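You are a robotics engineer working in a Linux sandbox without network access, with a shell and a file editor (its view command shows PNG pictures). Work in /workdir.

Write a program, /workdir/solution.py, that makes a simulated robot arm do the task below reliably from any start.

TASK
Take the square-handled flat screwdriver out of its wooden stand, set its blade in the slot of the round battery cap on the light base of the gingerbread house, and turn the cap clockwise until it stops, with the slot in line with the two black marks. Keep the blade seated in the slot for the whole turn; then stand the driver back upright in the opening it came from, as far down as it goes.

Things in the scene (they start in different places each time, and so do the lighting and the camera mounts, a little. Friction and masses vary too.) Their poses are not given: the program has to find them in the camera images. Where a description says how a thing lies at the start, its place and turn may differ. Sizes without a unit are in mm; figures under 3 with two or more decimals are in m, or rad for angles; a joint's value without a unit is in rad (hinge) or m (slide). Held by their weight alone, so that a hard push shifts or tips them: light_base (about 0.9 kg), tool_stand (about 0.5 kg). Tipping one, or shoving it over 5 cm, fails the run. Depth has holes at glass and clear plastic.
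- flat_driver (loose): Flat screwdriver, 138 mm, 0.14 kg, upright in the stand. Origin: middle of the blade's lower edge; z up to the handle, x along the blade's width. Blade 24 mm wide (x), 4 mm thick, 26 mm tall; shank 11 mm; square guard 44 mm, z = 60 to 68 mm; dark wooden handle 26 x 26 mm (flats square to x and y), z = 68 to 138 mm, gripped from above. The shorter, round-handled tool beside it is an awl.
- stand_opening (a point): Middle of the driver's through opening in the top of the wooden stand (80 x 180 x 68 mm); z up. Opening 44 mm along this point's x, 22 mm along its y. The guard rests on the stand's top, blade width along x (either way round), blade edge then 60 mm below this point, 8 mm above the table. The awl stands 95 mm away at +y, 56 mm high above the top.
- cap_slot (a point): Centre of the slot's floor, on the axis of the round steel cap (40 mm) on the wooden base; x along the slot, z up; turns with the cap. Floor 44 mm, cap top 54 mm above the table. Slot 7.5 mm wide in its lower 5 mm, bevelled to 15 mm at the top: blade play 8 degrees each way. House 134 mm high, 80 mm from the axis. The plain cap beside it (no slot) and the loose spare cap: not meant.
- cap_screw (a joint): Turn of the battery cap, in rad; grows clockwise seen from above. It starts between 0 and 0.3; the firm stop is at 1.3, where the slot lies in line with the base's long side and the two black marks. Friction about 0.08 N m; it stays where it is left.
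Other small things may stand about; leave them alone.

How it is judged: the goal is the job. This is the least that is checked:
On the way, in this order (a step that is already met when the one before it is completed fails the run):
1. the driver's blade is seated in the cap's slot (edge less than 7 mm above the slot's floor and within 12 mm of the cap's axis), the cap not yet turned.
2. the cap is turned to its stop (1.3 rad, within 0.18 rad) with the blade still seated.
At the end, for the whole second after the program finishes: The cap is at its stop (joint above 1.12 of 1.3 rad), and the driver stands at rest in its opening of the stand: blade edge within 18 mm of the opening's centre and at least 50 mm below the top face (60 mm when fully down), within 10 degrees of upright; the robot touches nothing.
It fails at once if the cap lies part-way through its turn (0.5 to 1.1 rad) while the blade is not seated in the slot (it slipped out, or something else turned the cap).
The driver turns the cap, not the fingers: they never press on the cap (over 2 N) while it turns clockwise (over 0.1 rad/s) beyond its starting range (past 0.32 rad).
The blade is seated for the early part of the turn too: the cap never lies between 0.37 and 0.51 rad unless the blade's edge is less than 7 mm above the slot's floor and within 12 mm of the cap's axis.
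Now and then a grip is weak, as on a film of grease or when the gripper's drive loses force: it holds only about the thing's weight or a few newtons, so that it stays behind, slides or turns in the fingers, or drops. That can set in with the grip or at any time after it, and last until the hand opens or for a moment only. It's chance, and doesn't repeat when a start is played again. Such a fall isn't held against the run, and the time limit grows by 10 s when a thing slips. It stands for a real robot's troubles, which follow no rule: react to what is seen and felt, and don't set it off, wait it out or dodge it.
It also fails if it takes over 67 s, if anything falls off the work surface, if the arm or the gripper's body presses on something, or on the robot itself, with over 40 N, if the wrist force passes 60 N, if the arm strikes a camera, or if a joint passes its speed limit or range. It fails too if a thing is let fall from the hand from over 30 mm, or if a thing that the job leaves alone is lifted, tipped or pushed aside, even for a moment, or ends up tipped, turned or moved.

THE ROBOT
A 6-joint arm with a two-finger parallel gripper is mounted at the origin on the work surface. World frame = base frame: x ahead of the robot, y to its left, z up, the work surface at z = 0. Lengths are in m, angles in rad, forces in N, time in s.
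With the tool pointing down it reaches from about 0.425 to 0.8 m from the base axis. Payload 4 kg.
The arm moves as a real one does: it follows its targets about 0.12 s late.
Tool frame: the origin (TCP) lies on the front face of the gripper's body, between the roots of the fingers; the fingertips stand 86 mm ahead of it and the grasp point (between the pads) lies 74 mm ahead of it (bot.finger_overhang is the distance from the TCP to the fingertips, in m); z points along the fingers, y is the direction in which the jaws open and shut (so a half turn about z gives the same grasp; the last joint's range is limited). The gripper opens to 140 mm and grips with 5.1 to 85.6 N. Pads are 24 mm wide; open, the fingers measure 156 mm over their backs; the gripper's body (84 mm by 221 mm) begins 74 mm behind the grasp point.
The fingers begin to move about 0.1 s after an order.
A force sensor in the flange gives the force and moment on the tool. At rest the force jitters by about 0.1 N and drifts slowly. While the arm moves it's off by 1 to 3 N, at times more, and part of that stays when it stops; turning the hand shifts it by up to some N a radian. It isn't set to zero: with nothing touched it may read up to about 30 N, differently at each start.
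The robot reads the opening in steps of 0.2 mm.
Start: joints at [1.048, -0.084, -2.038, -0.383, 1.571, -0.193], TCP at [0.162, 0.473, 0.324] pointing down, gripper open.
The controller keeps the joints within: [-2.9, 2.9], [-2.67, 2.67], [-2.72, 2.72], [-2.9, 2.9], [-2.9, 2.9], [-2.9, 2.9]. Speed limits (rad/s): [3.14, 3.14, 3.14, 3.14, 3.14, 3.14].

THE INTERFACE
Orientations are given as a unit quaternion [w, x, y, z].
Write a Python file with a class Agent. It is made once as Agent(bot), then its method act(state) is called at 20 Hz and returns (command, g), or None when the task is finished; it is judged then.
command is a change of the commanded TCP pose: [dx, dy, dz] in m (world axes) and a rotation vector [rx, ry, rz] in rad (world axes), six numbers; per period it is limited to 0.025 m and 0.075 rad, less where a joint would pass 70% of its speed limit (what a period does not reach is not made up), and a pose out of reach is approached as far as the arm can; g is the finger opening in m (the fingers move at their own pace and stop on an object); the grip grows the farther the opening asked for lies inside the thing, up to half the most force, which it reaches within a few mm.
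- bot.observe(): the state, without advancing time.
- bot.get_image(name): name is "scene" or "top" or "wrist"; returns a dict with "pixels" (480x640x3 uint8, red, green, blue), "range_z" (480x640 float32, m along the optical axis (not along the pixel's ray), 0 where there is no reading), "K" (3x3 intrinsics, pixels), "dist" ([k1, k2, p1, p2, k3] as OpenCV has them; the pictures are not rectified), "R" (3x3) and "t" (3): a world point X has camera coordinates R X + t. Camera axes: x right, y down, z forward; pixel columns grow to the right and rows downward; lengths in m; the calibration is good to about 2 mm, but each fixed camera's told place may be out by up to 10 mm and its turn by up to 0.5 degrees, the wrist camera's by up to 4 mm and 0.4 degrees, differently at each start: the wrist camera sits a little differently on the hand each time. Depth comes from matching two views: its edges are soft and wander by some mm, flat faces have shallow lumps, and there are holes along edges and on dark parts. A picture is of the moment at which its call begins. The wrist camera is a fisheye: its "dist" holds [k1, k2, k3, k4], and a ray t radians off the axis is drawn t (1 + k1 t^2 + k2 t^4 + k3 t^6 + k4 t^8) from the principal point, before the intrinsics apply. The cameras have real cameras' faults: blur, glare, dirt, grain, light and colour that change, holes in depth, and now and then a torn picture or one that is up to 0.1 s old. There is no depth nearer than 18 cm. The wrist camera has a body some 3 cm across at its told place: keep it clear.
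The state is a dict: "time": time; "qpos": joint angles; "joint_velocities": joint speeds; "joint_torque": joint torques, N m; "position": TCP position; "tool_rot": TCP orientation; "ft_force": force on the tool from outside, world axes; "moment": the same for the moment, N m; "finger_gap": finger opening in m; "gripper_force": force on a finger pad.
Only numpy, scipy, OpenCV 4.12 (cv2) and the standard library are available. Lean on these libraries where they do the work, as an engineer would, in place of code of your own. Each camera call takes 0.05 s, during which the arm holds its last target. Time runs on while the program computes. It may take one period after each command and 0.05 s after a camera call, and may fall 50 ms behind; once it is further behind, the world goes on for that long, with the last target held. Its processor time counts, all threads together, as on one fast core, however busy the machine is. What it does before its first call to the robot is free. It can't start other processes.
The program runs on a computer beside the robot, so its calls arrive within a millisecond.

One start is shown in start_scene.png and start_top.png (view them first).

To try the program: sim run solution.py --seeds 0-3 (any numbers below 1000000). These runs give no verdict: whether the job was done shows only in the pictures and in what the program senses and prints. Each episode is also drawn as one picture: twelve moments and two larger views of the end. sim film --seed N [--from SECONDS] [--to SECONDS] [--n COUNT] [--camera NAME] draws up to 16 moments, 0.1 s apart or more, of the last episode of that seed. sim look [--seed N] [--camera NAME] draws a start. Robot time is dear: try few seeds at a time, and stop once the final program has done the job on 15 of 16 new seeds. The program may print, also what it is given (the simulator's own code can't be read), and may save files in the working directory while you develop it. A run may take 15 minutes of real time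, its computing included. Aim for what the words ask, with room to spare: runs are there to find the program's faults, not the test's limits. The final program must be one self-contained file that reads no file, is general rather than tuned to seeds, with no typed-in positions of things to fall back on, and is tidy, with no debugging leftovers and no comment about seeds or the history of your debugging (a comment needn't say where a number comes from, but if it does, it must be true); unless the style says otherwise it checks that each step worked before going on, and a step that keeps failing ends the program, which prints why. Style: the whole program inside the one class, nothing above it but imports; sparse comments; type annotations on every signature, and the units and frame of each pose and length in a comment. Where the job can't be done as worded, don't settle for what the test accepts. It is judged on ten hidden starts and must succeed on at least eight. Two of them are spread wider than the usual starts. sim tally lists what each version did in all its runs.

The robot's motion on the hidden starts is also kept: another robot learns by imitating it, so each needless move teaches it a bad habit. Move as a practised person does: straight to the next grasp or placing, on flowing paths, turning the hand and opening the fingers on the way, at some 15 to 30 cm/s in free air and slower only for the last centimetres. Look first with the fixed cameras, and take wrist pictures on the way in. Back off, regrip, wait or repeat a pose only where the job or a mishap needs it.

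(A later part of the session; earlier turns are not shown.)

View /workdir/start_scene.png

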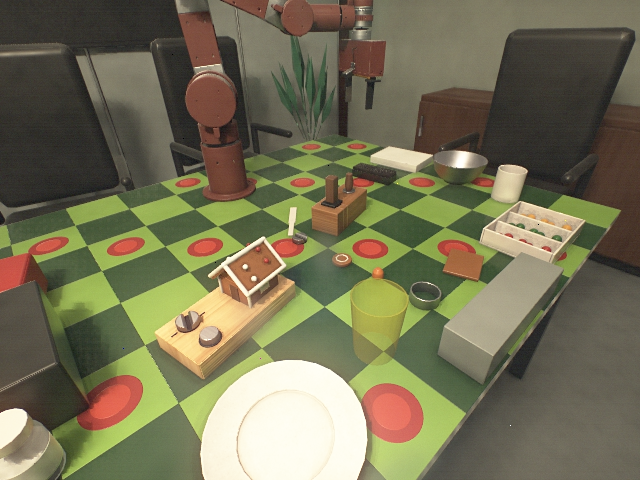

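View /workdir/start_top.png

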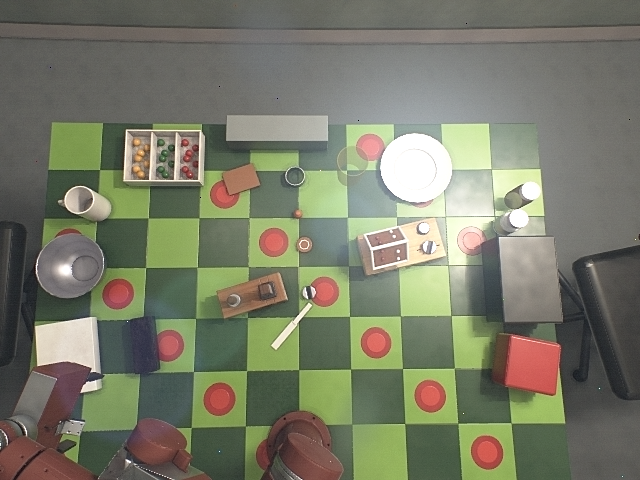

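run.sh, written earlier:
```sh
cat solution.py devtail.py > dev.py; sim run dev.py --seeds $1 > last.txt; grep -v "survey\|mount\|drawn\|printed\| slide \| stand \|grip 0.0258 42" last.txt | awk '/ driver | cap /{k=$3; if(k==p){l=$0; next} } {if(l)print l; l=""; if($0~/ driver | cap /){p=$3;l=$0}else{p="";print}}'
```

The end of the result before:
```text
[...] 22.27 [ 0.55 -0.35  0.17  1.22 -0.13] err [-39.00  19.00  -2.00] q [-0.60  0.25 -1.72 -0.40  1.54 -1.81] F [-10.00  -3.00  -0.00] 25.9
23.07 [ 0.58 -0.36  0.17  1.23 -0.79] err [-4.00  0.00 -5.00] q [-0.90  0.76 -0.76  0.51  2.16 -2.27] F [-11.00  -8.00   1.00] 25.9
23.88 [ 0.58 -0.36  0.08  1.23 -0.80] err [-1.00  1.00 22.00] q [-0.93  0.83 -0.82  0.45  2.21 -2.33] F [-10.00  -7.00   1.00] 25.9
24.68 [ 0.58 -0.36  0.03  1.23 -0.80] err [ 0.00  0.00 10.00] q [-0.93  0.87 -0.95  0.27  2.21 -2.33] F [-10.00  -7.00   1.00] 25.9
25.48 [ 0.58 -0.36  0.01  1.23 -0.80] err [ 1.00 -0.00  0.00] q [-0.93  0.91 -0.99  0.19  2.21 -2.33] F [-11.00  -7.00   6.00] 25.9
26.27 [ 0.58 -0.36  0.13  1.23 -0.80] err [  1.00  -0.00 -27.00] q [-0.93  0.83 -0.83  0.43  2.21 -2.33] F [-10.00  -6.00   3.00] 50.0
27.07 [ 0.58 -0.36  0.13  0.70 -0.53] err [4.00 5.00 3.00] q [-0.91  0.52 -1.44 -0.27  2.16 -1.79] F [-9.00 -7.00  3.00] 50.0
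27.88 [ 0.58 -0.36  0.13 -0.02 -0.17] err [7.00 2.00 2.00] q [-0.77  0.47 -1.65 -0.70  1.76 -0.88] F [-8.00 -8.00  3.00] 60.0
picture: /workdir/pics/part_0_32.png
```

```bash
cd /workdir && cat -n solution.py | sed -n 1,380p
```

```bash
cd /workdir && cat -n solution.py | sed -n 380,800p; cat devtail.py; cat run.sh; cat inject.txt
```

```text
     1	from collections import deque
     2	from collections.abc import Callable, Generator
     3	from typing import Any
     4	
     5	import cv2
     6	import numpy as np
     7	from scipy.spatial.transform import Rotation
     8	
     9	
    10	class Agent:
    11	    """Takes the flat driver from its stand, turns the battery cap to its stop and puts the driver back.
    12	
    13	    Units are m, rad, N and s, and the frame is the world's, unless a comment says otherwise.
    14	    A place is [x, y, yaw]. A pose is [x, y, z, yaw, pitch, tip_x, tip_z]: where the blade's edge is (or
    15	    would be, with an empty hand), how the hand is turned, and where that edge lies in the tool frame.
    16	    Edges are rows of [point, tangent, outward normal or zeros]. Steps are generators that yield once a period.
    17	    """
    18	
    19	    DT = 0.05
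    20	    GRASP = 0.074  # TCP to grasp point along tool z
    21	    TIP = 0.162  # TCP to blade edge along tool z, with the fingertips 8 mm above the guard
    22	    STANDING = 0.008  # z of the blade edge in the stand
    23	    FLOOR = 0.044  # z of the slot's floor
    24	    CARRY = 0.155  # z of the blade edge that clears the house and the awl
    25	    PLAY = 0.19  # turn of the blade in the slot before it drives the cap
    26	    LEVER = 0.29  # force sensor to blade edge
    27	    OPEN, SHUT = 0.06, 0.015  # finger openings
    28	    CELL = 0.005  # side of a height map cell
    29	    CORNER = np.array([0.15, -0.7])  # x, y of the height map's first cell
    30	
    31	    class Failed(Exception):
    32	        """A step keeps failing."""
    33	
    34	    class Dropped(Exception):
    35	        """The driver has left the fingers."""
    36	
    37	    def __init__(self, bot: Any) -> None:
    38	        cv2.setNumThreads(1)
    39	        self.bot = bot
    40	        self.edges = self._edge_models()
    41	        self.templates = {kind: self._height_templates(kind) for kind in ("stand", "base")}
    42	        self.lens: tuple | None = None  # told rotation and position of the wrist camera in the tool frame
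    43	        self.mount = np.zeros(6)  # wrist camera correction: shift and rotation vector, tool frame
    44	        self.stand, self.base = np.zeros(3), np.zeros(3)
    45	        self.stand_yaw = self.slot_yaw = 0.0
    46	        self.holding = self.turned = False
    47	        self.tip = np.array([0.0, self.TIP])  # the pose's point: x and z in the tool frame
    48	        self.height = np.zeros(0)
    49	        self.state: dict = {}
    50	        self.free_load = np.zeros(4)
    51	        self.loads: deque = deque(maxlen=20)
    52	        self.clock = 0.0  # stands still during camera calls, as the arm's target does
    53	        self.moves: list = []
    54	        self.goal = np.zeros(7)
    55	        self.sent: tuple | None = None  # commanded TCP position and rotation
    56	        self.opening = 0.14
    57	        self.script = self._job()
    58	
    59	    def act(self, state: dict) -> tuple[np.ndarray, float] | None:
    60	        self.state = state
    61	        self.loads.append(self._load())
    62	        try:
    63	            if self.holding and state["finger_gap"] < 0.021:
    64	                self.holding = False
    65	                self.script.throw(self.Dropped())
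    66	            else:
    67	                next(self.script)
    68	        except StopIteration:
    69	            return None
    70	        except self.Failed as reason:
    71	            print(f"Giving up: {reason}.")
    72	            return None
    73	        self.clock += self.DT
    74	        return self._command(), self.opening
    75	
    76	    def note(self, *a: Any) -> None:
    77	        pass
    78	
    79	    # ---- The job
    80	
    81	    def _job(self) -> Generator:
    82	        yield
    83	        self.stand, self.base = self._survey()
    84	        yield from self._calibrate()
    85	        while self.state["time"] < 0.7:
    86	            yield
    87	        self._take_over()
    88	        self._plan_yaws()
    89	        dropped = False
    90	        for _ in range(4):
    91	            try:
    92	                if dropped:
    93	                    yield from self._recover()
    94	                    if self.turned and (yield from self._standing()):
    95	                        return
    96	                yield from self._pick()
    97	                clear = yield from self._lift(self.STANDING)
    98	                if not self.turned:
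    99	                    clear = yield from self._work_cap(clear)
   100	                yield from self._put_back(clear)
   101	                if (yield from self._standing()):
   102	                    return
   103	            except self.Dropped:
   104	                self.note("DROPPED")
   105	            dropped = True
   106	        raise self.Failed("the driver was lost too often")
   107	
   108	    def _pick(self) -> Generator:
   109	        self.tip = np.array([0.0, self.TIP])
   110	        arrival = self._move(self.stand[:2], 0.125, self.stand_yaw, 0.0)
   111	        yield from self._until(arrival - 1.6)
   112	        self.opening = self.OPEN
   113	
   114	        def aim(found: np.ndarray) -> None:
   115	            self.stand = found[3:]
   116	            self._move(found[:2], yaw=self._nearest(found[2], self.stand_yaw), ramp=0.2)
   117	
   118	        end = yield from self._home_in(self._fit_driver, aim, arrival, self.STANDING, "driver")
   119	        yield from self._until(end)
   120	        yield from self._close()
   121	
   122	    def _close(self) -> Generator:
   123	        self.opening, self.free_load = self.SHUT, self.loads[-1]
   124	        deadline, gap = self.clock + 1.0, np.inf
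   125	        while self.clock < deadline and (self.state["gripper_force"] < 1 or gap - self.state["finger_gap"] > 0.0005):
   126	            gap = self.state["finger_gap"]
   127	            yield
   128	        self.note("grip", self.state["finger_gap"], self.state["gripper_force"])
   129	        if not 0.022 < self.state["finger_gap"] < 0.036:
   130	            raise self.Dropped
   131	        self.holding = True
   132	
   133	    def _open(self, opening: float) -> Generator:
   134	        self.holding, self.opening = False, opening
   135	        deadline = self.clock + 1.0
   136	        while self.clock < deadline and self.state["finger_gap"] < min(opening - 0.002, 0.04):
   137	            yield
   138	
   139	    def _regrip(self, rest: float) -> Generator:
   140	        """Renews the grip on the driver resting at z = rest; the fingers stay close enough to keep it upright."""
   141	        self.note("regrip", self.tip)
   142	        yield from self._open(0.034)
   143	        self.tip[1] = self.TIP
   144	        yield from self._until(self._move(z=rest, speed=0.1, ramp=0.15) + 0.1)
   145	        yield from self._close()
   146	
   147	    def _weak(self) -> bool:
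   148	        return self.state["gripper_force"] < 20
   149	
   150	    def _lift(self, rest: float) -> Generator:
   151	        """Raises the driver from its support at z = rest; returns when it may start sideways."""
   152	        for _ in range(4):
   153	            if not self._weak():
   154	                self._move(z=self.goal[2] + 0.04, speed=0.08, ramp=0.15)
   155	                yield from self._wait(0.42)
   156	                if not self._track(self._view()) and not self._weak():
   157	                    return self._move(z=self.CARRY, speed=0.24, ramp=0.3) - 0.35
   158	                self._halt()
   159	                yield from self._wait(0.1)
   160	                self._track(self._view(), 0.0)
   161	                self._halt()
   162	                yield from self._lower(rest)
   163	            yield from self._regrip(rest)
   164	        raise self.Failed("the driver keeps slipping when lifted")
   165	
   166	    def _work_cap(self, clear: float) -> Generator:
   167	        """Seats the blade, turns the cap and lifts the blade out; returns when it may start sideways."""
   168	        def aim(found: np.ndarray) -> None:
   169	            self.base = found[3:]
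   170	            if not np.isnan(found[2]):
   171	                self.slot_yaw = self._nearest(found[2], self.slot_yaw)
   172	            self._move(self.base[:2], yaw=self.slot_yaw, ramp=0.2)
   173	
   174	        for _ in range(3):
   175	            arrival = self._move(self.base[:2], yaw=self.slot_yaw, start=clear)
   176	            yield from self._home_in(self._fit_cap, aim, arrival, self.FLOOR + 0.011, "cap")
   177	            if not (yield from self._seat()):
   178	                clear = self._move(z=self.CARRY, speed=0.2, ramp=0.3) - 0.5
   179	                continue
   180	            self.turned = yield from self._turn((self.slot_yaw - self.base[2] - np.pi / 2) % np.pi)
   181	            clear = yield from self._lift(self.FLOOR)
   182	            yield from self._until(clear)
   183	            view = self._view()
   184	            found = yield from self._fit_cap(view)
   185	            self._compensate(view)
   186	            if found is not None and not np.isnan(found[2]):
   187	                self.turned = found[2] - found[5] - np.pi / 2 < (0.3 if self.turned else 0.1)
   188	            if self.turned:
   189	                return clear
   190	        raise self.Failed("the blade does not take hold in the slot")
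   191	
   192	    def _seat(self) -> Generator:
   193	        """Feels for the slot's floor; returns whether the blade stands on it, firmly held."""
   194	        touched = yield from self._lower(self.FLOOR, moving=True)
   195	        self.note("seat", touched, self._measured()[:3] * 1000)
   196	        if self._measured()[2] > self.FLOOR + 0.003 and self._track(self._view(), 0.0):
   197	            self._halt()
   198	        above = self._measured()[2] - self.FLOOR
   199	        if above > 0.008:
   200	            return False
   201	        if above > 0.003 or self.tip[1] > self.TIP + 0.02 or self._weak() or not touched:
   202	            yield from self._regrip(self.FLOOR)
   203	        return True
   204	
   205	    def _turn(self, angle: float) -> Generator:
   206	        """Turns the seated blade clockwise by about the angle; returns whether the stop was felt there."""
   207	        stop = self.goal[3] - angle - self.PLAY
   208	        for _ in range(4):
   209	            begun, felt, torques = self.goal[3], False, []
   210	            slow = self._move(yaw=min(stop + 0.08, begun), spin=0.8, ramp=0.3) - 0.2
   211	            end = self._move(yaw=stop - 0.18, spin=0.2, ramp=0.15, start=slow) + 0.1
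   212	            while self.clock < end and not felt and self.state["finger_gap"] < 0.028:
   213	                yield
   214	                self._give_way()
   215	                yaw = self._measured()[3]
   216	                torques.append((yaw, self.state["moment"][2]))
   217	                # The sensor's offset drifts as the hand turns, so only a quick rise counts. Early on, the
   218	                # rise has to exceed the cap's friction too.
   219	                window, rise = (0.06, 0.07) if begun - yaw > 0.35 else (0.35, 0.18)
   220	                felt = torques[-1][1] - min(t for y, t in torques if y < yaw + window) > rise and yaw < stop + 0.12
   221	            self._halt()
   222	            self.note("stop", felt, self.goal[3] - stop, self.state["finger_gap"], self.goal[:3] * 1000)
   223	            twist = np.arcsin(np.clip(self.state["finger_gap"] / 0.026 - 1, 0, 0.5))
   224	            end = self._move(yaw=self.goal[3] + 0.5 * self.PLAY + twist, ramp=0.15)
   225	            if twist < 0.04:
   226	                yield from self._until(end - 0.1)
   227	                return felt
   228	            yield from self._until(end + 0.1)
   229	            yield from self._regrip(self.FLOOR)
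   230	        raise self.Failed("the handle keeps turning in the fingers")
   231	
   232	    def _put_back(self, clear: float) -> Generator:
   233	        def aim(found: np.ndarray) -> None:
   234	            self.stand = found
   235	            self._move(found[:2], yaw=self._nearest(found[2], self.stand_yaw), ramp=0.2)
   236	
   237	        for _ in range(3):
   238	            arrival = self._move(self.stand[:2], yaw=self._nearest(self.stand[2], self.stand_yaw), spin=1.2, start=clear)
   239	            yield from self._home_in(self._fit_stand, aim, arrival, self.STANDING + 0.007, "stand")
   240	            touched = yield from self._lower(self.STANDING, moving=True)
   241	            self.note("down", touched, self._measured()[:3] * 1000)
   242	            if self._measured()[2] > self.STANDING + 0.012 and self._track(self._view(), 0.0):
   243	                self._halt()
   244	            if self._measured()[2] < self.STANDING + 0.015:
   245	                yield from self._open(self.OPEN)
   246	                return
   247	            clear = self._move(z=self.CARRY, speed=0.2, ramp=0.3) - 0.5
   248	        raise self.Failed("the driver does not go into its opening")
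   249	
   250	    def _standing(self) -> Generator:
   251	        """Draws the open hand off the driver; returns whether that stands in its opening."""
   252	        self.tip = np.array([0.0, self.TIP])
   253	        yaw = self._nearest(self.stand[2], self.stand_yaw)
   254	        yield from self._until(self._move(self.stand[:2], 0.11, yaw, 0.0, speed=0.22, ramp=0.3))
   255	        for _ in range(3):
   256	            if (yield from self._fit_driver(self._view())) is not None:
   257	                return True
   258	        return False
   259	
   260	    def _home_in(self, fit: Callable, aim: Callable, arrival: float, z: float, name: str) -> Generator:
   261	        """Takes wrist pictures on the way in, and starts down to z once two of them agree."""
   262	        fits, end = [], None
   263	        watch = self.clock + (0.9 if self.turned else 0.5)
   264	        while self.clock < arrival - 0.7:
   265	            if self.holding and watch < self.clock < arrival - 1.0:
   266	                self._compensate(self._view())
   267	                watch = self.clock + 0.9
   268	            yield
   269	        for _ in range(10):
   270	            taken = self.clock
   271	            view = self._view()
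   272	            found = yield from fit(view)
   273	            if self.holding:
   274	                yield
   275	                self._compensate(view)
   276	            if found is not None:
   277	                agreeing = [f for f in fits if np.linalg.norm((f - found)[:2]) < 0.003
   278	                            and (end is None or abs(f[2] - found[2]) < 0.1)]
   279	                fits.append(found)
   280	                if agreeing:
   281	                    aim(found)
   282	                    if end is not None:
   283	                        return end
   284	                    start = max(arrival - 0.3, self.clock)
   285	                    end = self._move(z=z, speed=0.19, ramp=0.4, start=start)
   286	                    yield from self._until(start + 0.3)
   287	            yield from self._until(taken + 0.25)
   288	        raise self.Failed(f"the wrist camera does not find the {name}")
   289	
   290	    def _lower(self, rest: float, moving: bool = False, beyond: float = 0.004) -> Generator:
   291	        """Feels for the support expected at z = rest; returns whether it was touched."""
   292	        if not moving:
   293	            self._move(z=min(self.goal[2], rest + 0.003), speed=0.1, ramp=0.15)
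   294	        slow = max([self.clock] + [start + duration for start, duration, _, _ in self.moves]) - 0.15
   295	        end = self._move(z=min(self.goal[2], rest) - beyond, speed=0.018, ramp=0.1, start=slow)
   296	        while self.clock < end + 0.15:
   297	            yield
   298	            gentle = self.clock > slow + 0.3
   299	            if gentle:
   300	                self._give_way()
   301	            elif moving:
   302	                self.free_load = np.median(self.loads, axis=0)
   303	            if self.loads[-1][0] - self.free_load[0] > (4 if gentle else 8):
   304	                self._halt()
   305	                return True
   306	        return False
   307	
   308	    def _load(self) -> np.ndarray:
   309	        """Upward force and, in the tool frame, in which most of its offset is fixed, the moment."""
   310	        return np.r_[self.state["ft_force"][2], self._rotation(self.state).inv().apply(self.state["moment"])]
   311	
   312	    def _give_way(self) -> None:
   313	        """Yields to side loads on the blade, which the moment shows more finely than the force."""
   314	        moment = self._rotation(self.state).apply((self.loads[-1] - self.free_load)[1:])
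   315	        force = np.array([-moment[1], moment[0]]) / self.LEVER
   316	        size = np.linalg.norm(force) + 1e-9
   317	        self.goal[:2] += force / size * np.clip(size - 0.5, 0, 5) * 0.0015 * self.DT
   318	
   319	    # ---- After a drop
   320	
   321	    def _recover(self) -> Generator:
   322	        """Looks for the driver on the table and, if it lies there, stands it in its opening."""
   323	        self.opening, self.tip = self.OPEN, np.array([0.0, self.GRASP])
   324	        self._halt()
   325	        spot, high = self.goal[:2].copy(), 0.24  # high: z of the grasp point that clears everything
   326	        raised = self._move(z=high, ramp=0.3)
   327	        for side in (1, -1):
   328	            yaw = np.arctan2(spot[1], spot[0]) + (0 if side == 1 else -2.7)
   329	            lookout = spot * (1 - side * 0.08 / np.linalg.norm(spot))
   330	            yield from self._until(self._move(lookout, yaw=yaw, pitch=0.0, start=raised - 0.3) + 0.3)
   331	            points = self._cloud(self._view(), 2)
   332	            lying = self._find_lying(points)
   333	            if lying is not None:
   334	                break
   335	        else:
   336	            return
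   337	        grip, heading, flat = lying
   338	        # Facing decides on which side of the stand the hand will lean: inside if that is far away.
   339	        facing = 1 if np.linalg.norm(self.stand[:2]) < 0.55 else -1
   340	        yaw = min(self._yaw_options(np.r_[grip[:2], heading]),
   341	                  key=lambda y: (not flat and facing * np.cos(y - heading) < 0, abs(y - self.goal[3])))
   342	        facing, obstacles = np.sign(np.cos(yaw - heading)), self._obstacles(self.height, 0.0055)
   343	        pitch = next((p for p in (0.0, 0.3, -0.3, 0.6, -0.6) if self._room(obstacles, grip, yaw, p)), None)
   344	        self.note("lying", grip, heading, flat, facing, pitch)
   345	        if pitch is None:
   346	            raise self.Failed("the fallen driver lies where the hand has no room")
   347	        arrival = self._move(grip[:2], 0.2, yaw, pitch)
   348	        self._move(z=grip[2], speed=0.15, start=arrival - 0.3)
   349	        if (yield from self._lower(grip[2], moving=True, beyond=0.0)):
   350	            raise self.Failed("something is in the way of the fallen driver")
   351	        yield from self._close()
   352	        thin = self._obstacles(self._height_map(points[points[:, 2] < 0.012]), 0.003)
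   353	        yield from self._right(facing, flat, high, np.vstack([obstacles, thin]))
   354	
   355	    def _right(self, facing: float, flat: bool, high: float, obstacles: np.ndarray) -> Generator:
   356	        """Lays the driver down where there is room, grips it aslant, and stands it in its opening.
   357	
   358	        facing is 1 if the blade points along tool x and -1 if against it; flat is whether it lies flat."""
   359	        slant, rise, rest = 0.9, 0.128, 0.023  # of the hand, of the lying driver's axis; z of the grasp point
   360	        spot = self._clear_spot(obstacles, facing, slant, rest)
   361	        self.note("spot", spot, facing, flat)
   362	        raised = self._move(z=high - 0.03, ramp=0.3)
   363	        arrival = self._move(spot[:2], yaw=spot[2], start=raised - 0.25)
   364	        self._move(z=rest + 0.012, speed=0.19, ramp=0.4, start=arrival - 0.25)
   365	        yield from self._lower(rest, moving=True)
   366	        yield from self._open(0.045)
   367	        yield from self._until(self._move(z=rest, pitch=-facing * slant, spin=0.8, ramp=0.3) + 0.15)
   368	        yield from self._close()
   369	        # The grasp point is 0.1 from the blade's edge and 0.005 above the driver's axis.
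   370	        lean = np.pi / 2 + rise - slant
   371	        self.tip = np.array([facing * (0.1 * np.sin(lean) - 0.005 * np.sin(slant)),
   372	                             self.GRASP + 0.1 * np.cos(lean) + 0.005 * np.cos(slant)])
   373	        self._halt()
   374	        raised = self._move(z=self.CARRY + 0.015, ramp=0.3)
   375	        yaw = self.stand[2] - facing * np.pi / 2 if flat else self._nearest(self.stand[2], 0.0)
   376	        self._move(pitch=facing * lean, start=raised - 0.3)
   377	        arrival = self._move(self.stand[:2], yaw=yaw, start=raised)
   378	        self._move(z=0.075, speed=0.15, ramp=0.3, start=max(m[0] + m[1] for m in self.moves) - 0.1)
   379	        self._move(z=self.STANDING + 0.006, speed=0.06, ramp=0.2, start=max(m[0] + m[1] for m in self.moves) - 0.2)
   380	        yield from self._lower(self.STANDING, moving=True)
```

```text
   380	        yield from self._lower(self.STANDING, moving=True)
   381	        self.note("stood", self._measured()[:5] * 1000, self.stand * 1000)
   382	        if self._measured()[2] > self.STANDING + 0.02:
   383	            raise self.Failed("the fallen driver does not go into its opening")
   384	        yield from self._open(0.05)
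   385	        yield from self._until(self._move(z=0.13, ramp=0.3) - 0.2)
   386	
   387	    def _find_lying(self, points: np.ndarray) -> tuple[np.ndarray, float, bool] | None:
   388	        """Grasp point on the handle, heading from handle to blade, and whether the blade lies flat."""
   389	        cells = np.clip(np.rint((points[:, :2] - self.CORNER) / self.CELL).astype(int), 0, (169, 279))
   390	        before = np.maximum(cv2.dilate(self.height, np.ones((5, 5))), 0.003)[tuple(cells.T)]
   391	        new = (points[:, 2] > before + 0.012) & (points[:, 2] < 0.1)
   392	        changed = np.zeros(self.height.shape, np.uint8)
   393	        changed[tuple(cells[new].T)] = 1
   394	        count, labels = cv2.connectedComponents(cv2.dilate(changed, np.ones((2, 2))))
   395	        for label in range(1, count):
   396	            blob = points[new & (labels[tuple(cells.T)] == label)]
   397	            if len(blob) < 150:
   398	                continue
   399	            middle = blob[:, :2].mean(0)
   400	            along = np.linalg.svd(blob[:, :2] - middle, full_matrices=False)[2][0]
   401	            guard = np.median((blob[blob[:, 2] > np.percentile(blob[:, 2], 99) - 0.005, :2] - middle) @ along)
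   402	            along, guard = along * np.sign(guard), abs(guard)
   403	            s, t = ((blob[:, :2] - middle) @ np.array([along, (-along[1], along[0])]).T - (guard, 0)).T
   404	            handle, blade = blob[abs(s + 0.036) < 0.015], t[s > 0.044]
   405	            self.note("blob", middle, len(blob), s.min(), s.max(), np.ptp(t), len(handle), len(blade))
   406	            if 0.06 < -s.min() < 0.09 and 0.05 < s.max() < 0.08 and np.ptp(t) < 0.07:
   407	                top = np.percentile(handle[:, 2], 70)
   408	                grip = handle[handle[:, 2] > top - 0.004, :2].mean(0)
   409	                flat = np.ptp(np.percentile(blade, (10, 90))) > 0.014
   410	                return np.r_[grip, top - 0.008], np.arctan2(along[1], along[0]), flat
   411	        return None
   412	
   413	    def _obstacles(self, height: np.ndarray, least: float) -> np.ndarray:
   414	        """Top points of the things in a height map; broad ones count from a height of least."""
   415	        sharp, smooth = cv2.medianBlur(height, 3), cv2.medianBlur(cv2.medianBlur(height, 5), 5)
   416	        cells = np.argwhere((sharp > 2.7 * least) | (smooth > least))
   417	        return np.c_[self.CORNER + self.CELL * cells, sharp[tuple(cells.T)]]
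   418	
   419	    def _room(self, obstacles: np.ndarray, grip: np.ndarray, yaw: float, pitch: float) -> bool:
   420	        """Whether the gripper's body and open fingers are clear with the grasp point at grip."""
   421	        x, y, z = Rotation.from_euler("xyz", (np.pi, pitch, yaw)).inv().apply(obstacles - grip).T
   422	        body = (abs(x) < 0.055) & (abs(y) < 0.12) & (z < 0.008 - self.GRASP)
   423	        fingers = (abs(x) < 0.016) & (abs(y) < 0.04) & (z < 0.012)
   424	        return not (body | fingers).any()
   425	
   426	    def _clear_spot(self, obstacles: np.ndarray, facing: float, slant: float, z: float) -> np.ndarray:
   427	        """The nearest place, with the hand's yaw, at which the driver can lie and be gripped aslant."""
   428	        spots = [np.array([radius * np.cos(bearing), radius * np.sin(bearing), bearing + side * np.pi / 2])
   429	                 for radius in (0.45, 0.5, 0.55, 0.6) for bearing in np.linspace(-1.1, 1.1, 23) for side in (-1, 1)]
   430	        for spot in sorted(spots, key=lambda p: np.linalg.norm((p - self.goal[[0, 1, 3]]) * (1, 1, 0.2))):
   431	            middle = spot[:2] + facing * 0.03 * np.array([np.cos(spot[2]), np.sin(spot[2])])
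   432	            if np.linalg.norm(obstacles[:, :2] - middle, axis=1).min() > 0.085 and all(
   433	                    self._room(obstacles, np.r_[spot[:2], z], spot[2], -facing * p) for p in (0, slant / 2, slant)):
   434	                return spot
   435	        raise self.Failed("there is no clear spot to turn the fallen driver in")
   436	
   437	    # ---- Motion
   438	
   439	    @staticmethod
   440	    def _rotation(state: dict) -> Rotation:
   441	        return Rotation.from_quat(np.roll(state["tool_rot"], -1))
   442	
   443	    def _measured(self) -> np.ndarray:
   444	        hand, tip = self._rotation(self.state), self.tip
   445	        _, pitch, yaw = hand.as_euler("xyz")
   446	        yaw += 2 * np.pi * np.round((self._planned()[3] - yaw) / (2 * np.pi))
   447	        return np.r_[self.state["position"] + hand.apply((tip[0], 0, tip[1])), yaw, pitch, tip]
   448	
   449	    def _take_over(self) -> None:
   450	        """Takes the resting arm's pose as the commanded one."""
   451	        self.sent = self.state["position"].copy(), self._rotation(self.state)
   452	        self.moves, self.goal = [], self._measured()
   453	
   454	    def _halt(self) -> None:
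   455	        pitch = self._planned()[4]
   456	        self.goal, self.moves = self._measured(), []
   457	        self.goal[4] = pitch
   458	
   459	    def _move(self, xy: np.ndarray | None = None, z: float | None = None, yaw: float | None = None,
   460	              pitch: float | None = None, speed: float = 0.27, spin: float = 1.0,
   461	              ramp: float = 0.6, start: float = 0.0) -> float:
   462	        """Adds a smooth move to those under way, and returns the clock time at which it ends."""
   463	        target = self.goal.copy()
   464	        for index, value in ((np.s_[:2], xy), (2, z), (3, yaw), (4, pitch), (np.s_[5:], self.tip)):
   465	            if value is not None:
   466	                target[index] = value
   467	        change, start = target - self.goal, max(start, self.clock)
   468	        length = np.linalg.norm(change[:3]) + np.linalg.norm(change[5:])
   469	        duration = ramp + max(ramp, length / speed, np.linalg.norm(change[3:5]) / spin)
   470	        self.moves = [m for m in self.moves if m[0] + m[1] > self.clock] + [(start, duration, ramp, change)]
   471	        self.goal = target
   472	        return start + duration
   473	
   474	    def _planned(self) -> np.ndarray:
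   475	        pose = self.goal.copy()
   476	        for start, duration, ramp, change in self.moves:
   477	            t = np.clip(self.clock - start, 0, duration)
   478	            up, down = min(t, ramp), max(t - duration + ramp, 0)
   479	            eased = (up - down) / 2 - ramp * (np.sin(np.pi * up / ramp) - np.sin(np.pi * down / ramp)) / (2 * np.pi)
   480	            pose -= change * (1 - (t - up + eased) / (duration - ramp))
   481	        return pose
   482	
   483	    def _command(self) -> np.ndarray:
   484	        if self.sent is None:
   485	            # The parked arm hangs some mm below its target until it gets a command that is not zero.
   486	            return np.array([0, 0, -1e-4 if self.clock < 3.5 * self.DT else 0, 0, 0, 0])
   487	        pose, (tcp, rotation) = self._planned(), self.sent
   488	        hand = Rotation.from_euler("xyz", (np.pi, pose[4], pose[3]))
   489	        step = pose[:3] - hand.apply((pose[5], 0, pose[6])) - tcp
   490	        turn = (hand * rotation.inv()).as_rotvec()
   491	        command = np.r_[step, turn] / max(1, np.linalg.norm(step) / 0.024, np.linalg.norm(turn) / 0.074)
   492	        self.sent = tcp + command[:3], Rotation.from_rotvec(command[3:]) * rotation
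   493	        return command
   494	
   495	    def _until(self, time: float) -> Generator:
   496	        while self.clock < time:
   497	            yield
   498	
   499	    def _wait(self, duration: float) -> Generator:
   500	        yield from self._until(self.clock + duration)
   501	
   502	    @staticmethod
   503	    def _yaw_options(place: np.ndarray, turn: float = 0.0) -> np.ndarray:
   504	        """The place's yaw, either way round, as far as the last joint has room for it and for the turn."""
   505	        options = place[2] + np.pi * np.arange(-4, 5)
   506	        joint = np.arctan2(place[1], place[0]) - 0.2 - options
   507	        return options[np.maximum(abs(joint), abs(joint - turn)) < 2.7]
   508	
   509	    @staticmethod
   510	    def _nearest(yaw: float, to: float) -> float:
   511	        """The yaw, either way round."""
   512	        return yaw + np.pi * round((to - yaw) / np.pi)
   513	
   514	    def _plan_yaws(self) -> None:
   515	        """Chooses the hand's yaws at the stand and at the slot for the least turning over the whole job."""
   516	        slot = self.base + (0, 0, np.pi / 2 + 1.15)
   517	        _, self.stand_yaw, self.slot_yaw = min(
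   518	            (abs(a - self.goal[3]) + abs(b - a) + abs(a - b + 1.35) + 0.3 * abs(a), a, b)
   519	            for a in self._yaw_options(self.stand) for b in self._yaw_options(slot, -1.55))
   520	
   521	    # ---- Fixed cameras
   522	
   523	    def _survey(self) -> tuple[np.ndarray, np.ndarray]:
   524	        """Rough places of the stand's opening and of the cap's axis, with the yaws of stand and base."""
   525	        found = {}
   526	        for camera, least in (("top", 0.52), ("top", 0.48), ("scene", 0.42), ("top", 0.35)):
   527	            height = self._height_map(self._cloud(self._level(self._picture(camera))[0], 1))
   528	            if camera == "top":
   529	                self.height = np.where(cv2.medianBlur(cv2.medianBlur(height, 5), 5) < -0.5, np.float32(0.15), height)
   530	            for kind, offset in (("stand", (0, -0.045)), ("base", (-0.025, -0.075))):
   531	                if kind in found:
   532	                    continue
   533	                place, score = self._match(height, kind)
   534	                self.note("survey", camera, kind, place, score)
   535	                shift = Rotation.from_euler("z", place[2]).apply((*offset, 0))
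   536	                if kind == "stand" and self._bulk(height, place - shift) > self._bulk(height, place + shift):
   537	                    shift = np.r_[-shift[:2], -np.copysign(np.pi, place[2])]
   538	                if score > least:
   539	                    found[kind] = place + shift
   540	            if len(found) == 2:
   541	                return found["stand"], found["base"]
   542	        raise self.Failed("the fixed cameras do not find both the stand and the light base")
   543	
   544	    def _bulk(self, height: np.ndarray, place: np.ndarray) -> float:
   545	        """How much rises above the stand here: more for the driver than for the awl."""
   546	        row, col = np.rint((place[:2] - self.CORNER) / self.CELL).astype(int)
   547	        return float((np.clip(height[row - 5:row + 6, col - 5:col + 6] - 0.09, 0, 0.07) ** 2).sum())
   548	
   549	    def _height_map(self, points: np.ndarray) -> np.ndarray:
   550	        height = np.full((170, 280), -1, np.float32)
   551	        cells = np.rint((points[:, :2] - self.CORNER) / self.CELL).astype(int)
   552	        inside = np.all((cells >= 0) & (cells < height.shape), axis=1)
   553	        np.maximum.at(height, tuple(cells[inside].T), points[inside, 2].astype(np.float32))
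   554	        return height
   555	
   556	    @staticmethod
   557	    def _bands(height: np.ndarray) -> np.ndarray:
   558	        limits = (-0.5, 0.02, 0.056, 0.085, 0.17)  # z ranges of table, base top, stand top and tall parts
   559	        return np.dstack([(height > a) & (height <= b) for a, b in zip(limits, limits[1:])]).astype(np.float32)
   560	
   561	    def _height_templates(self, kind: str) -> list[np.ndarray]:
   562	        """One template for every 2 degrees of yaw; sizes in mm, about the thing's middle."""
   563	        u, v = np.mgrid[-32:33, -32:33] * self.CELL * 1000
   564	        half_x, half_y, top = (40, 90, 68) if kind == "stand" else (60, 120, 40)
   565	        templates = []
   566	        for yaw in np.radians(np.arange(0, 360, 2)):
   567	            x, y = np.cos(yaw) * u + np.sin(yaw) * v, np.cos(yaw) * v - np.sin(yaw) * u
   568	            outside = np.maximum(abs(x) - half_x, abs(y) - half_y)
   569	            height = np.select([outside <= 0, (outside > 6) & (outside <= 18)], [top, 0.0], -1000.0)
   570	            if kind == "stand":
   571	                height[np.hypot(x, abs(y) - 47) < 13] = 135
   572	            else:
   573	                height = np.where((abs(x) < 52) & (abs(y - 57) < 52), 134 - abs(x), height)
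   574	            known = height >= 0
   575	            templates.append((2 * self._bands(height / 1000) - 1) * known[..., None] / np.float32(known.sum()))
   576	        return templates
   577	
   578	    def _match(self, height: np.ndarray, kind: str) -> tuple[np.ndarray, float]:
   579	        def peak(image: np.ndarray, template: np.ndarray) -> tuple[float, int, int]:
   580	            _, score, _, (col, row) = cv2.minMaxLoc(cv2.matchTemplate(image, template, cv2.TM_CCORR))
   581	            return score, row, col
   582	
   583	        bands, templates = self._bands(height), self.templates[kind]
   584	        coarse = np.ascontiguousarray(bands[::2, ::2])
   585	        turns = range(0, 90 if kind == "stand" else 180, 6)
   586	        _, row, col, k = max((*peak(coarse, templates[k][::2, ::2]), k) for k in turns)
   587	        top, left = max(2 * row - 4, 0), max(2 * col - 4, 0)
   588	        near = bands[top:top + 73, left:left + 73]
   589	        score, row, col, k = max((*peak(near, templates[i % 180]), i) for i in range(k - 5, k + 6))
   590	        middle = self.CORNER + self.CELL * np.array([top + row + 32, left + col + 32])
   591	        return np.r_[middle, np.radians((2 * k + 180) % 360 - 180)], score
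   592	
   593	    # ---- Camera geometry
   594	
   595	    def _picture(self, camera: str) -> dict:
   596	        view = dict(self.bot.get_image(camera))
   597	        view["eye"] = -view["R"].T @ view["t"]
   598	        return view
   599	
   600	    @staticmethod
   601	    def _corrected(view: dict, shift: np.ndarray, turn: np.ndarray) -> dict:
   602	        return dict(view, eye=view["eye"] + shift, R=view["R"] @ Rotation.from_rotvec(turn).as_matrix().T)
   603	
   604	    @staticmethod
   605	    def _cloud(view: dict, stride: int) -> np.ndarray:
   606	        v, u = np.nonzero(view["range_z"][::stride, ::stride])
   607	        pixels = stride * np.c_[u, v].astype(np.float32)[:, None]
   608	        undistort = cv2.fisheye.undistortPoints if len(view["dist"]) == 4 else cv2.undistortPoints
   609	        rays = np.c_[undistort(pixels, view["K"], view["dist"])[:, 0], np.ones(len(u))]
   610	        return rays * view["range_z"][v * stride, u * stride, None] @ view["R"] + view["eye"]
   611	
   612	    def _level(self, view: dict) -> tuple[dict, np.ndarray, np.ndarray]:
< truncated lines 234-241 >
...e - points[:, 2])
   621	            keep = miss < 3 * np.median(miss[keep])
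   622	        shift, turn = np.array([0, 0, -plane[2]]), np.array([-plane[1], plane[0], 0])
   623	        return self._corrected(view, shift, turn), shift, turn
   624	
   625	    @staticmethod
   626	    def _project(view: dict, points: np.ndarray) -> np.ndarray:
   627	        """Pixels of world points in the fisheye picture."""
   628	        local = (points - view["eye"]) @ view["R"].T
   629	        radius = np.hypot(local[:, 0], local[:, 1]) + 1e-12
   630	        angle = np.arctan2(radius, local[:, 2])
   631	        drawn = angle * np.polyval(np.r_[view["dist"][::-1], 1], angle ** 2)
   632	        return local[:, :2] * (drawn / radius)[:, None] * np.diag(view["K"])[:2] + view["K"][:2, 2]
   633	
   634	    def _view(self) -> dict:
   635	        """A wrist picture, with the hand's pose and a mask of what the hand leaves free."""
   636	        state, view = self.bot.observe(), self._picture("wrist")
   637	        if self.lens is None:
   638	            hand = self._rotation(state).as_matrix()
   639	            self.lens = view["R"] @ hand, (view["eye"] - state["position"]) @ hand
   640	        hand = view["R"].T @ self.lens[0]  # from the picture's own pose, as it may be older than the state
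   641	        tcp = view["eye"] - hand @ self.lens[1]
   642	        view = self._corrected(view, hand @ self.mount[:3], hand @ self.mount[3:])
   643	        view.update(hand=hand, tcp=tcp, gap=state["finger_gap"], free=np.zeros((480, 640), np.uint8))
   644	        view["free"][2:365, 2:-2] = 1
   645	        half = view["gap"] / 2  # boxes: x, y and z ranges in the tool frame
   646	        boxes = [((-0.013, 0.013), (s * (half - 0.001), s * (half + 0.013)), (0.02, 0.088)) for s in (-1, 1)]
   647	        if self.holding:
   648	            x, z = self.tip
   649	            boxes += [((x - 0.04, x + 0.024), (-0.024, 0.024), (z - 0.07, z - 0.06)),
   650	                      ((x - 0.014, x + 0.014), (-0.003, 0.003), (z - 0.06, z))]
   651	        for box in boxes:
   652	            corners = np.stack(np.meshgrid(*box), -1).reshape(-1, 3) @ hand.T + view["tcp"]
   653	            cv2.fillConvexPoly(view["free"], cv2.convexHull(self._project(view, corners).astype(np.int32)), 0)
   654	        return view
   655	
   656	    # ---- Wrist camera: edge models and their fits
   657	
   658	    @staticmethod
   659	    def _line(a: tuple, b: tuple, step: float, outward: tuple = (0, 0, 0)) -> np.ndarray:
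   660	        """Edges from a to b; ends and step in mm."""
   661	        span = np.subtract(b, a)
   662	        length = np.linalg.norm(span)
   663	        count = max(2, round(length / step))
   664	        points = a + np.outer((np.arange(count) + 0.5) / count, span)
   665	        return np.hstack([points / 1000, np.tile(np.r_[span / length, outward], (count, 1))])
   666	
   667	    def _edge_models(self) -> dict[str, np.ndarray]:
   668	        """Sizes in mm. Stand about its opening, base about the cap's axis, both with z from the table;
   669	        driver in its own frame; finger in the tool frame, with y from the pad's face."""
   670	        def outline(corners: list, z: float, step: float, lower: bool = False) -> np.ndarray:
   671	            return np.vstack([line((*a, z), (*b, z), step, (lower * (b[1] - a[1]), lower * (a[0] - b[0]), 0))
   672	                              for a, b in zip(corners, corners[1:])])
   673	
   674	        def box(x: float, y0: float, y1: float) -> list:
   675	            return [(-x, y0), (x, y0), (x, y1), (-x, y1), (-x, y0)]
   676	
   677	        def ring(x: float, y: float, radius: float) -> list:
   678	            return [(x + radius * np.cos(a), y + radius * np.sin(a)) for a in np.linspace(0, 2 * np.pi, 21)]
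   679	
   680	        line, signs = self._line, (-1, 1)
   681	        guard, handle, block = box(21.5, -21.5, 21.5), box(12.4, -12.4, 12.4), box(40, -45, 135)
   682	        board = [(-35, 70), (-35, -45), (85, -45), (85, 70)]
   683	        parts = {
   684	            "finger": [line((-10, 0, 85.7), (10, 0, 85.7), 1), line((-11, 0, 58), (-11, 0, 84), 2),
   685	                       line((12, 7.1, 85), (12, 9.1, 50), 2), line((12, 3.3, 86), (12, 6.5, 86), 0.4)],
   686	            "stand": [outline(block, 68, 4), outline(block, 0, 8, True), outline(ring(0, 95, 17), 71, 4)],
   687	            "opening": [outline(box(22, -11, 11), 68, 1)],
   688	            "driver": [outline(guard, 67.5, 3), outline(guard, 60.5, 3, True), outline(handle, 137.3, 1.5)]
   689	            + [line((12.4 * i, 12.4 * j, 72), (12.4 * i, 12.4 * j, 134), 6, (i, j, 0)) for i in signs for j in signs],
   690	            "held": [line((21.7, -19, 61), (21.7, 19, 61), 1.3), line((21.7, -19, 67.3), (21.7, 19, 67.3), 5),
   691	                     line((12.5, -10, 68), (12.5, 10, 68), 1.5), line((12.2, -10, 137.3), (12.2, 10, 137.3), 1.5)]
   692	            + [line((20, 21.7 * j, 67.5), (9, 21.7 * j, 67.5), 1.5) for j in signs]
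   693	            + [line((12, 1.6 * j, 1), (12, 2 * j, 22), 7) for j in signs] + [line((12.5, -1.2, 0), (12.5, 1.2, 0), 0.4)],
   694	            "board": [outline(board, 40, 4), outline(board, 0, 8, True),
   695	                      outline(ring(57, 0, 18.5), 41, 4, True), outline(ring(57, 0, 15.5), 54, 4)],
   696	            "cap": [outline(ring(0, 0, 20), 54, 3), outline(ring(0, 0, 20), 41, 3, True)]
   697	            + [line((1.2 * i, 24 * j, 40), (1.2 * i, 34 * j, 40), 1) for i in signs for j in signs]
   698	            + [line((-0.5, 34.7 * j, 40), (0.5, 34.7 * j, 40), 0.3) for j in signs],
   699	        }
   700	        return {name: np.vstack(rows) for name, rows in parts.items()}
   701	
   702	    @staticmethod
   703	    def _moved(edges: np.ndarray, rotation: np.ndarray, shift: Any) -> np.ndarray:
   704	        moved = (edges.reshape(-1, 3) @ rotation.T).reshape(-1, 9)
   705	        moved[:, :3] += shift
   706	        return moved
   707	
   708	    def _placed(self, name: str, place: Any, z: float = 0.0) -> np.ndarray:
   709	        c, s = np.cos(place[2]), np.sin(place[2])
   710	        return self._moved(self.edges[name], np.array([[c, -s, 0], [s, c, 0], [0, 0, 1]]), (*place[:2], z))
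   711	
   712	    @staticmethod
   713	    def _edge_field(view: dict, sigma: float, window: tuple) -> np.ndarray:
   714	        """Squared colour gradient as a doubled-angle vector, so that dark-light and light-dark agree."""
   715	        tone = cv2.LUT(view["pixels"][window], np.log(np.arange(256, dtype=np.float32) + 25))
   716	        tone = cv2.GaussianBlur(tone, (0, 0), sigma)
   717	        gx, gy = (cv2.Sobel(tone, -1, i, 1 - i, scale=sigma / 8) for i in (1, 0))
   718	        total, free = np.ones((1, 3), np.float32), view["free"][window]
   719	        return cv2.merge([cv2.transform(gx * gx - gy * gy, total) * free, cv2.transform(gx * gy, 2 * total) * free])
   720	
   721	    def _align(self, view: dict, model: Callable, guess: Any, span: Any) -> tuple[np.ndarray, float]:
   722	        """Searches guess +- span, coarse to fine, for the parameters that lay the model on the picture's edges."""
   723	        best, span = np.array(guess, float), np.array(span, float)
   724	        for sigma, pitch, stride in ((2.0, 2.5, 2), (0.9, 0.8, 1), (0.9, 0.25, 1)):  # sigma, pitch in pixels
   725	            edges = model(best)
   726	            uv = self._project(view, edges[:, :3])
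   727	            u, v = np.clip(uv, 0, (639, 479)).astype(int).T
   728	            facing = np.einsum("ij,ij->i", edges[:, 6:], view["eye"] - edges[:, :3]) >= 0
   729	            seen = np.flatnonzero(facing & (view["free"][v, u] > 0))[::stride]
   730	            if len(seen) < 6:
   731	                return best, 0.0
   732	            edges, uv = edges[seen], uv[seen]
   733	            along = self._project(view, edges[:, :3] + 1e-4 * edges[:, 3:6]) - uv
   734	            double = (2 * np.arctan2(along[:, 1], along[:, 0])).astype(np.float32)
   735	            slope = np.array([(self._project(view, model(best + d)[seen, :3]) - uv) / 1e-4
   736	                              for d in 1e-4 * np.eye(len(best))], np.float32)
   737	            step = np.minimum(span, pitch / np.linalg.norm(slope, axis=2).mean(1))
   738	            axes = [s * np.arange(-n, n + 1) for s, n in zip(step, np.round(span / step))]
   739	            grid = np.stack(np.meshgrid(*axes), -1).reshape(-1, len(best))
   740	            where = np.tensordot(grid.astype(np.float32), slope, 1)
   741	            margin = abs(where).max() + 8
   742	            low = np.maximum(uv.min(0) - margin, 0).astype(int)
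   743	            high = (uv.max(0) + margin).astype(int)
   744	            field = self._edge_field(view, sigma, np.s_[low[1]:high[1], low[0]:high[0]])
   745	            found = cv2.remap(field, where + (uv - low).astype(np.float32), None, cv2.INTER_LINEAR)
   746	            strength = np.sqrt(np.maximum(-found[..., 0] * np.cos(double) - found[..., 1] * np.sin(double), 0))
   747	            score = (strength / (strength + 0.08)).mean(1)
   748	            best, span = best + grid[score.argmax()], step
   749	        return best, float(score.max())
   750	
   751	    def _calibrate(self) -> Generator:
   752	        """Corrects the wrist camera's mount: height and tilt by the table, side shift by the open fingers."""
   753	        mounts = []
   754	        for _ in range(6):
   755	            view, shift, turn = self._level(self._view())
   756	            view["free"][:365] = 1
   757	            hand, finger = view["hand"], self._moved(self.edges["finger"], np.eye(3), (0, view["gap"] / 2, 0))
   758	            both = np.vstack([finger, self._moved(finger, np.diag([1, -1, 1]), 0)])
   759	            side, score = self._align(view, lambda p: self._moved(both, hand, view["tcp"] + hand[:, :2] @ p),
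   760	                                      (0, 0), (0.006, 0.006))
   761	            mount = np.r_[shift @ hand - (*side, 0), turn @ hand]
   762	            self.note("mount", mount * 1000, score)
   763	            agreeing = [m for m in mounts if np.linalg.norm((m - mount)[:3]) < 0.001]
   764	            if score > 0.4 and agreeing:
   765	                self.mount = (mount + agreeing[0]) / 2
   766	                return
   767	            mounts.append(mount)
   768	            yield
   769	        raise self.Failed("the wrist camera does not see the fingers")
   770	
   771	    def _fit_stand(self, view: dict) -> Generator:
   772	        """The place of the empty stand's opening, or None."""
   773	        place, score = self._align(view, lambda p: np.vstack([self._placed("stand", p), self._placed("opening", p)]),
   774	                                   self.stand, (0.012, 0.012, 0.04))
   775	        self.note("stand", place * 1000, score)
   776	        yield
   777	        return place if score > 0.25 else None
   778	
   779	    def _fit_driver(self, view: dict) -> Generator:
   780	        """The places of the standing driver and of the opening, or None."""
   781	        def driver(place: np.ndarray) -> np.ndarray:
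   782	            return self._placed("driver", place, self.STANDING)
   783	
   784	        rough, _ = self._align(view, lambda p: np.vstack([self._placed("stand", p), driver(p)]),
   785	                               self.stand, (0.02, 0.02, 0.06))
   786	        yield
   787	        opening, stand_score = self._align(view, lambda p: self._placed("stand", p), rough, (0.007, 0.007, 0.03))
   788	        yield
   789	        place, score = self._align(view, driver, opening, (0.009, 0.007, 0.07))
   790	        self.note("driver", place * 1000, opening * 1000, score, stand_score)
   791	        return np.r_[place, opening] if min(score, stand_score) > 0.25 else None
   792	
   793	    def _fit_cap(self, view: dict) -> Generator:
   794	        """The places of the slot and of the base, both on the cap's axis, or None."""
   795	        base, score = self._align(view, lambda p: np.vstack([self._placed("board", p), self._placed("cap", p)]),
   796	                                  self.base, (0.02, 0.02, 0.06))
   797	        yield
   798	        # The slot's edges all run one way, so the gradient over the cap's top gives its direction.
   799	        x, y = np.mgrid[-20:21, -20:21] * 0.0008
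   800	        top = np.c_[base[0] + x.ravel(), base[1] + y.ravel(), np.full(x.size, self.FLOOR + 0.01)]


import os, pickle
Base = Agent
class Bot:
    def __init__(s, bot): s.bot=bot; s.pics=[]; s.finger_overhang=bot.finger_overhang
    def observe(s): return s.bot.observe()
    def get_image(s, n):
        st=s.bot.observe(); im=s.bot.get_image(n); s.pics.append((n,st,dict(im))); return im
class Agent(Base):
    def __init__(s, bot):
        super().__init__(Bot(bot)); s.log=[]; s.notes=[]
    def note(s,*a):
        t=f"{s.bot.observe()['time']:.2f} #{len(s.bot.pics)-1} "+' '.join(np.array2string(x,precision=3 if abs(x).max()<10 else 1,suppress_small=True) if isinstance(x,np.ndarray) else f'{x:.4f}' if isinstance(x,float) else str(x) for x in a)
        s.notes.append(t); print(t)
    def act(s, st):
        w=s.holding and st['gripper_force']<35
        if w!=getattr(s,'w',False): s.note('WEAK' if w else 'WEAK-END',st['gripper_force'],st['finger_gap'])
        s.w=w
        real=st; g=None
        inj=getattr(s,'inj',None)
        if inj is None:
            inj=s.inj=open('/workdir/inject.txt').read().split(); s.t0=None; s.done=False
        if inj and not s.done:
            kind,when,delay,dur=inj[0],inj[1],float(inj[2]),float(inj[3])
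            if s.t0 is None and any(f' {when} ' in n for n in s.notes): s.t0=st['time']+delay
            if s.t0 is not None and st['time']>=s.t0:
                if s.opening>.02 or st['time']>s.t0+dur: s.done=True; s.note('INJ-END')
                elif kind=='soft': g=.0258
                else:
                    g=.0268
                    st=dict(st,gripper_force=42.,finger_gap=.0258)
        try: r=super().act(st)
        except Exception:
            import traceback; traceback.print_exc(); r=None
        st=real
        if r is not None and g is not None: r=(r[0],g)
        if r is not None: s.log.append((st,s._planned(),r))
        if r is None:
            k=len([f for f in os.listdir('/workdir/data') if f.startswith('r')]); os.mkdir(f'/workdir/data/r{k}'); print('saved',f'r{k}','t',st['time'])
            pickle.dump(dict(log=s.log,notes=s.notes,mount=s.mount),open(f'/workdir/data/r{k}/log.pkl','wb'))
            for i,p in enumerate(s.bot.pics): pickle.dump(p,open(f'/workdir/data/r{k}/p{i:03}.pkl','wb'))
        return r
cat solution.py devtail.py > dev.py; sim run dev.py --seeds $1 > last.txt; grep -v "survey\|mount\|drawn\|printed\| slide \| stand \|grip 0.0258 42" last.txt | awk '/ driver | cap /{k=$3; if(k==p){l=$0; next} } {if(l)print l; l=""; if($0~/ driver | cap /){p=$3;l=$0}else{p="";print}}'
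slick grip 2.0 0.5
```

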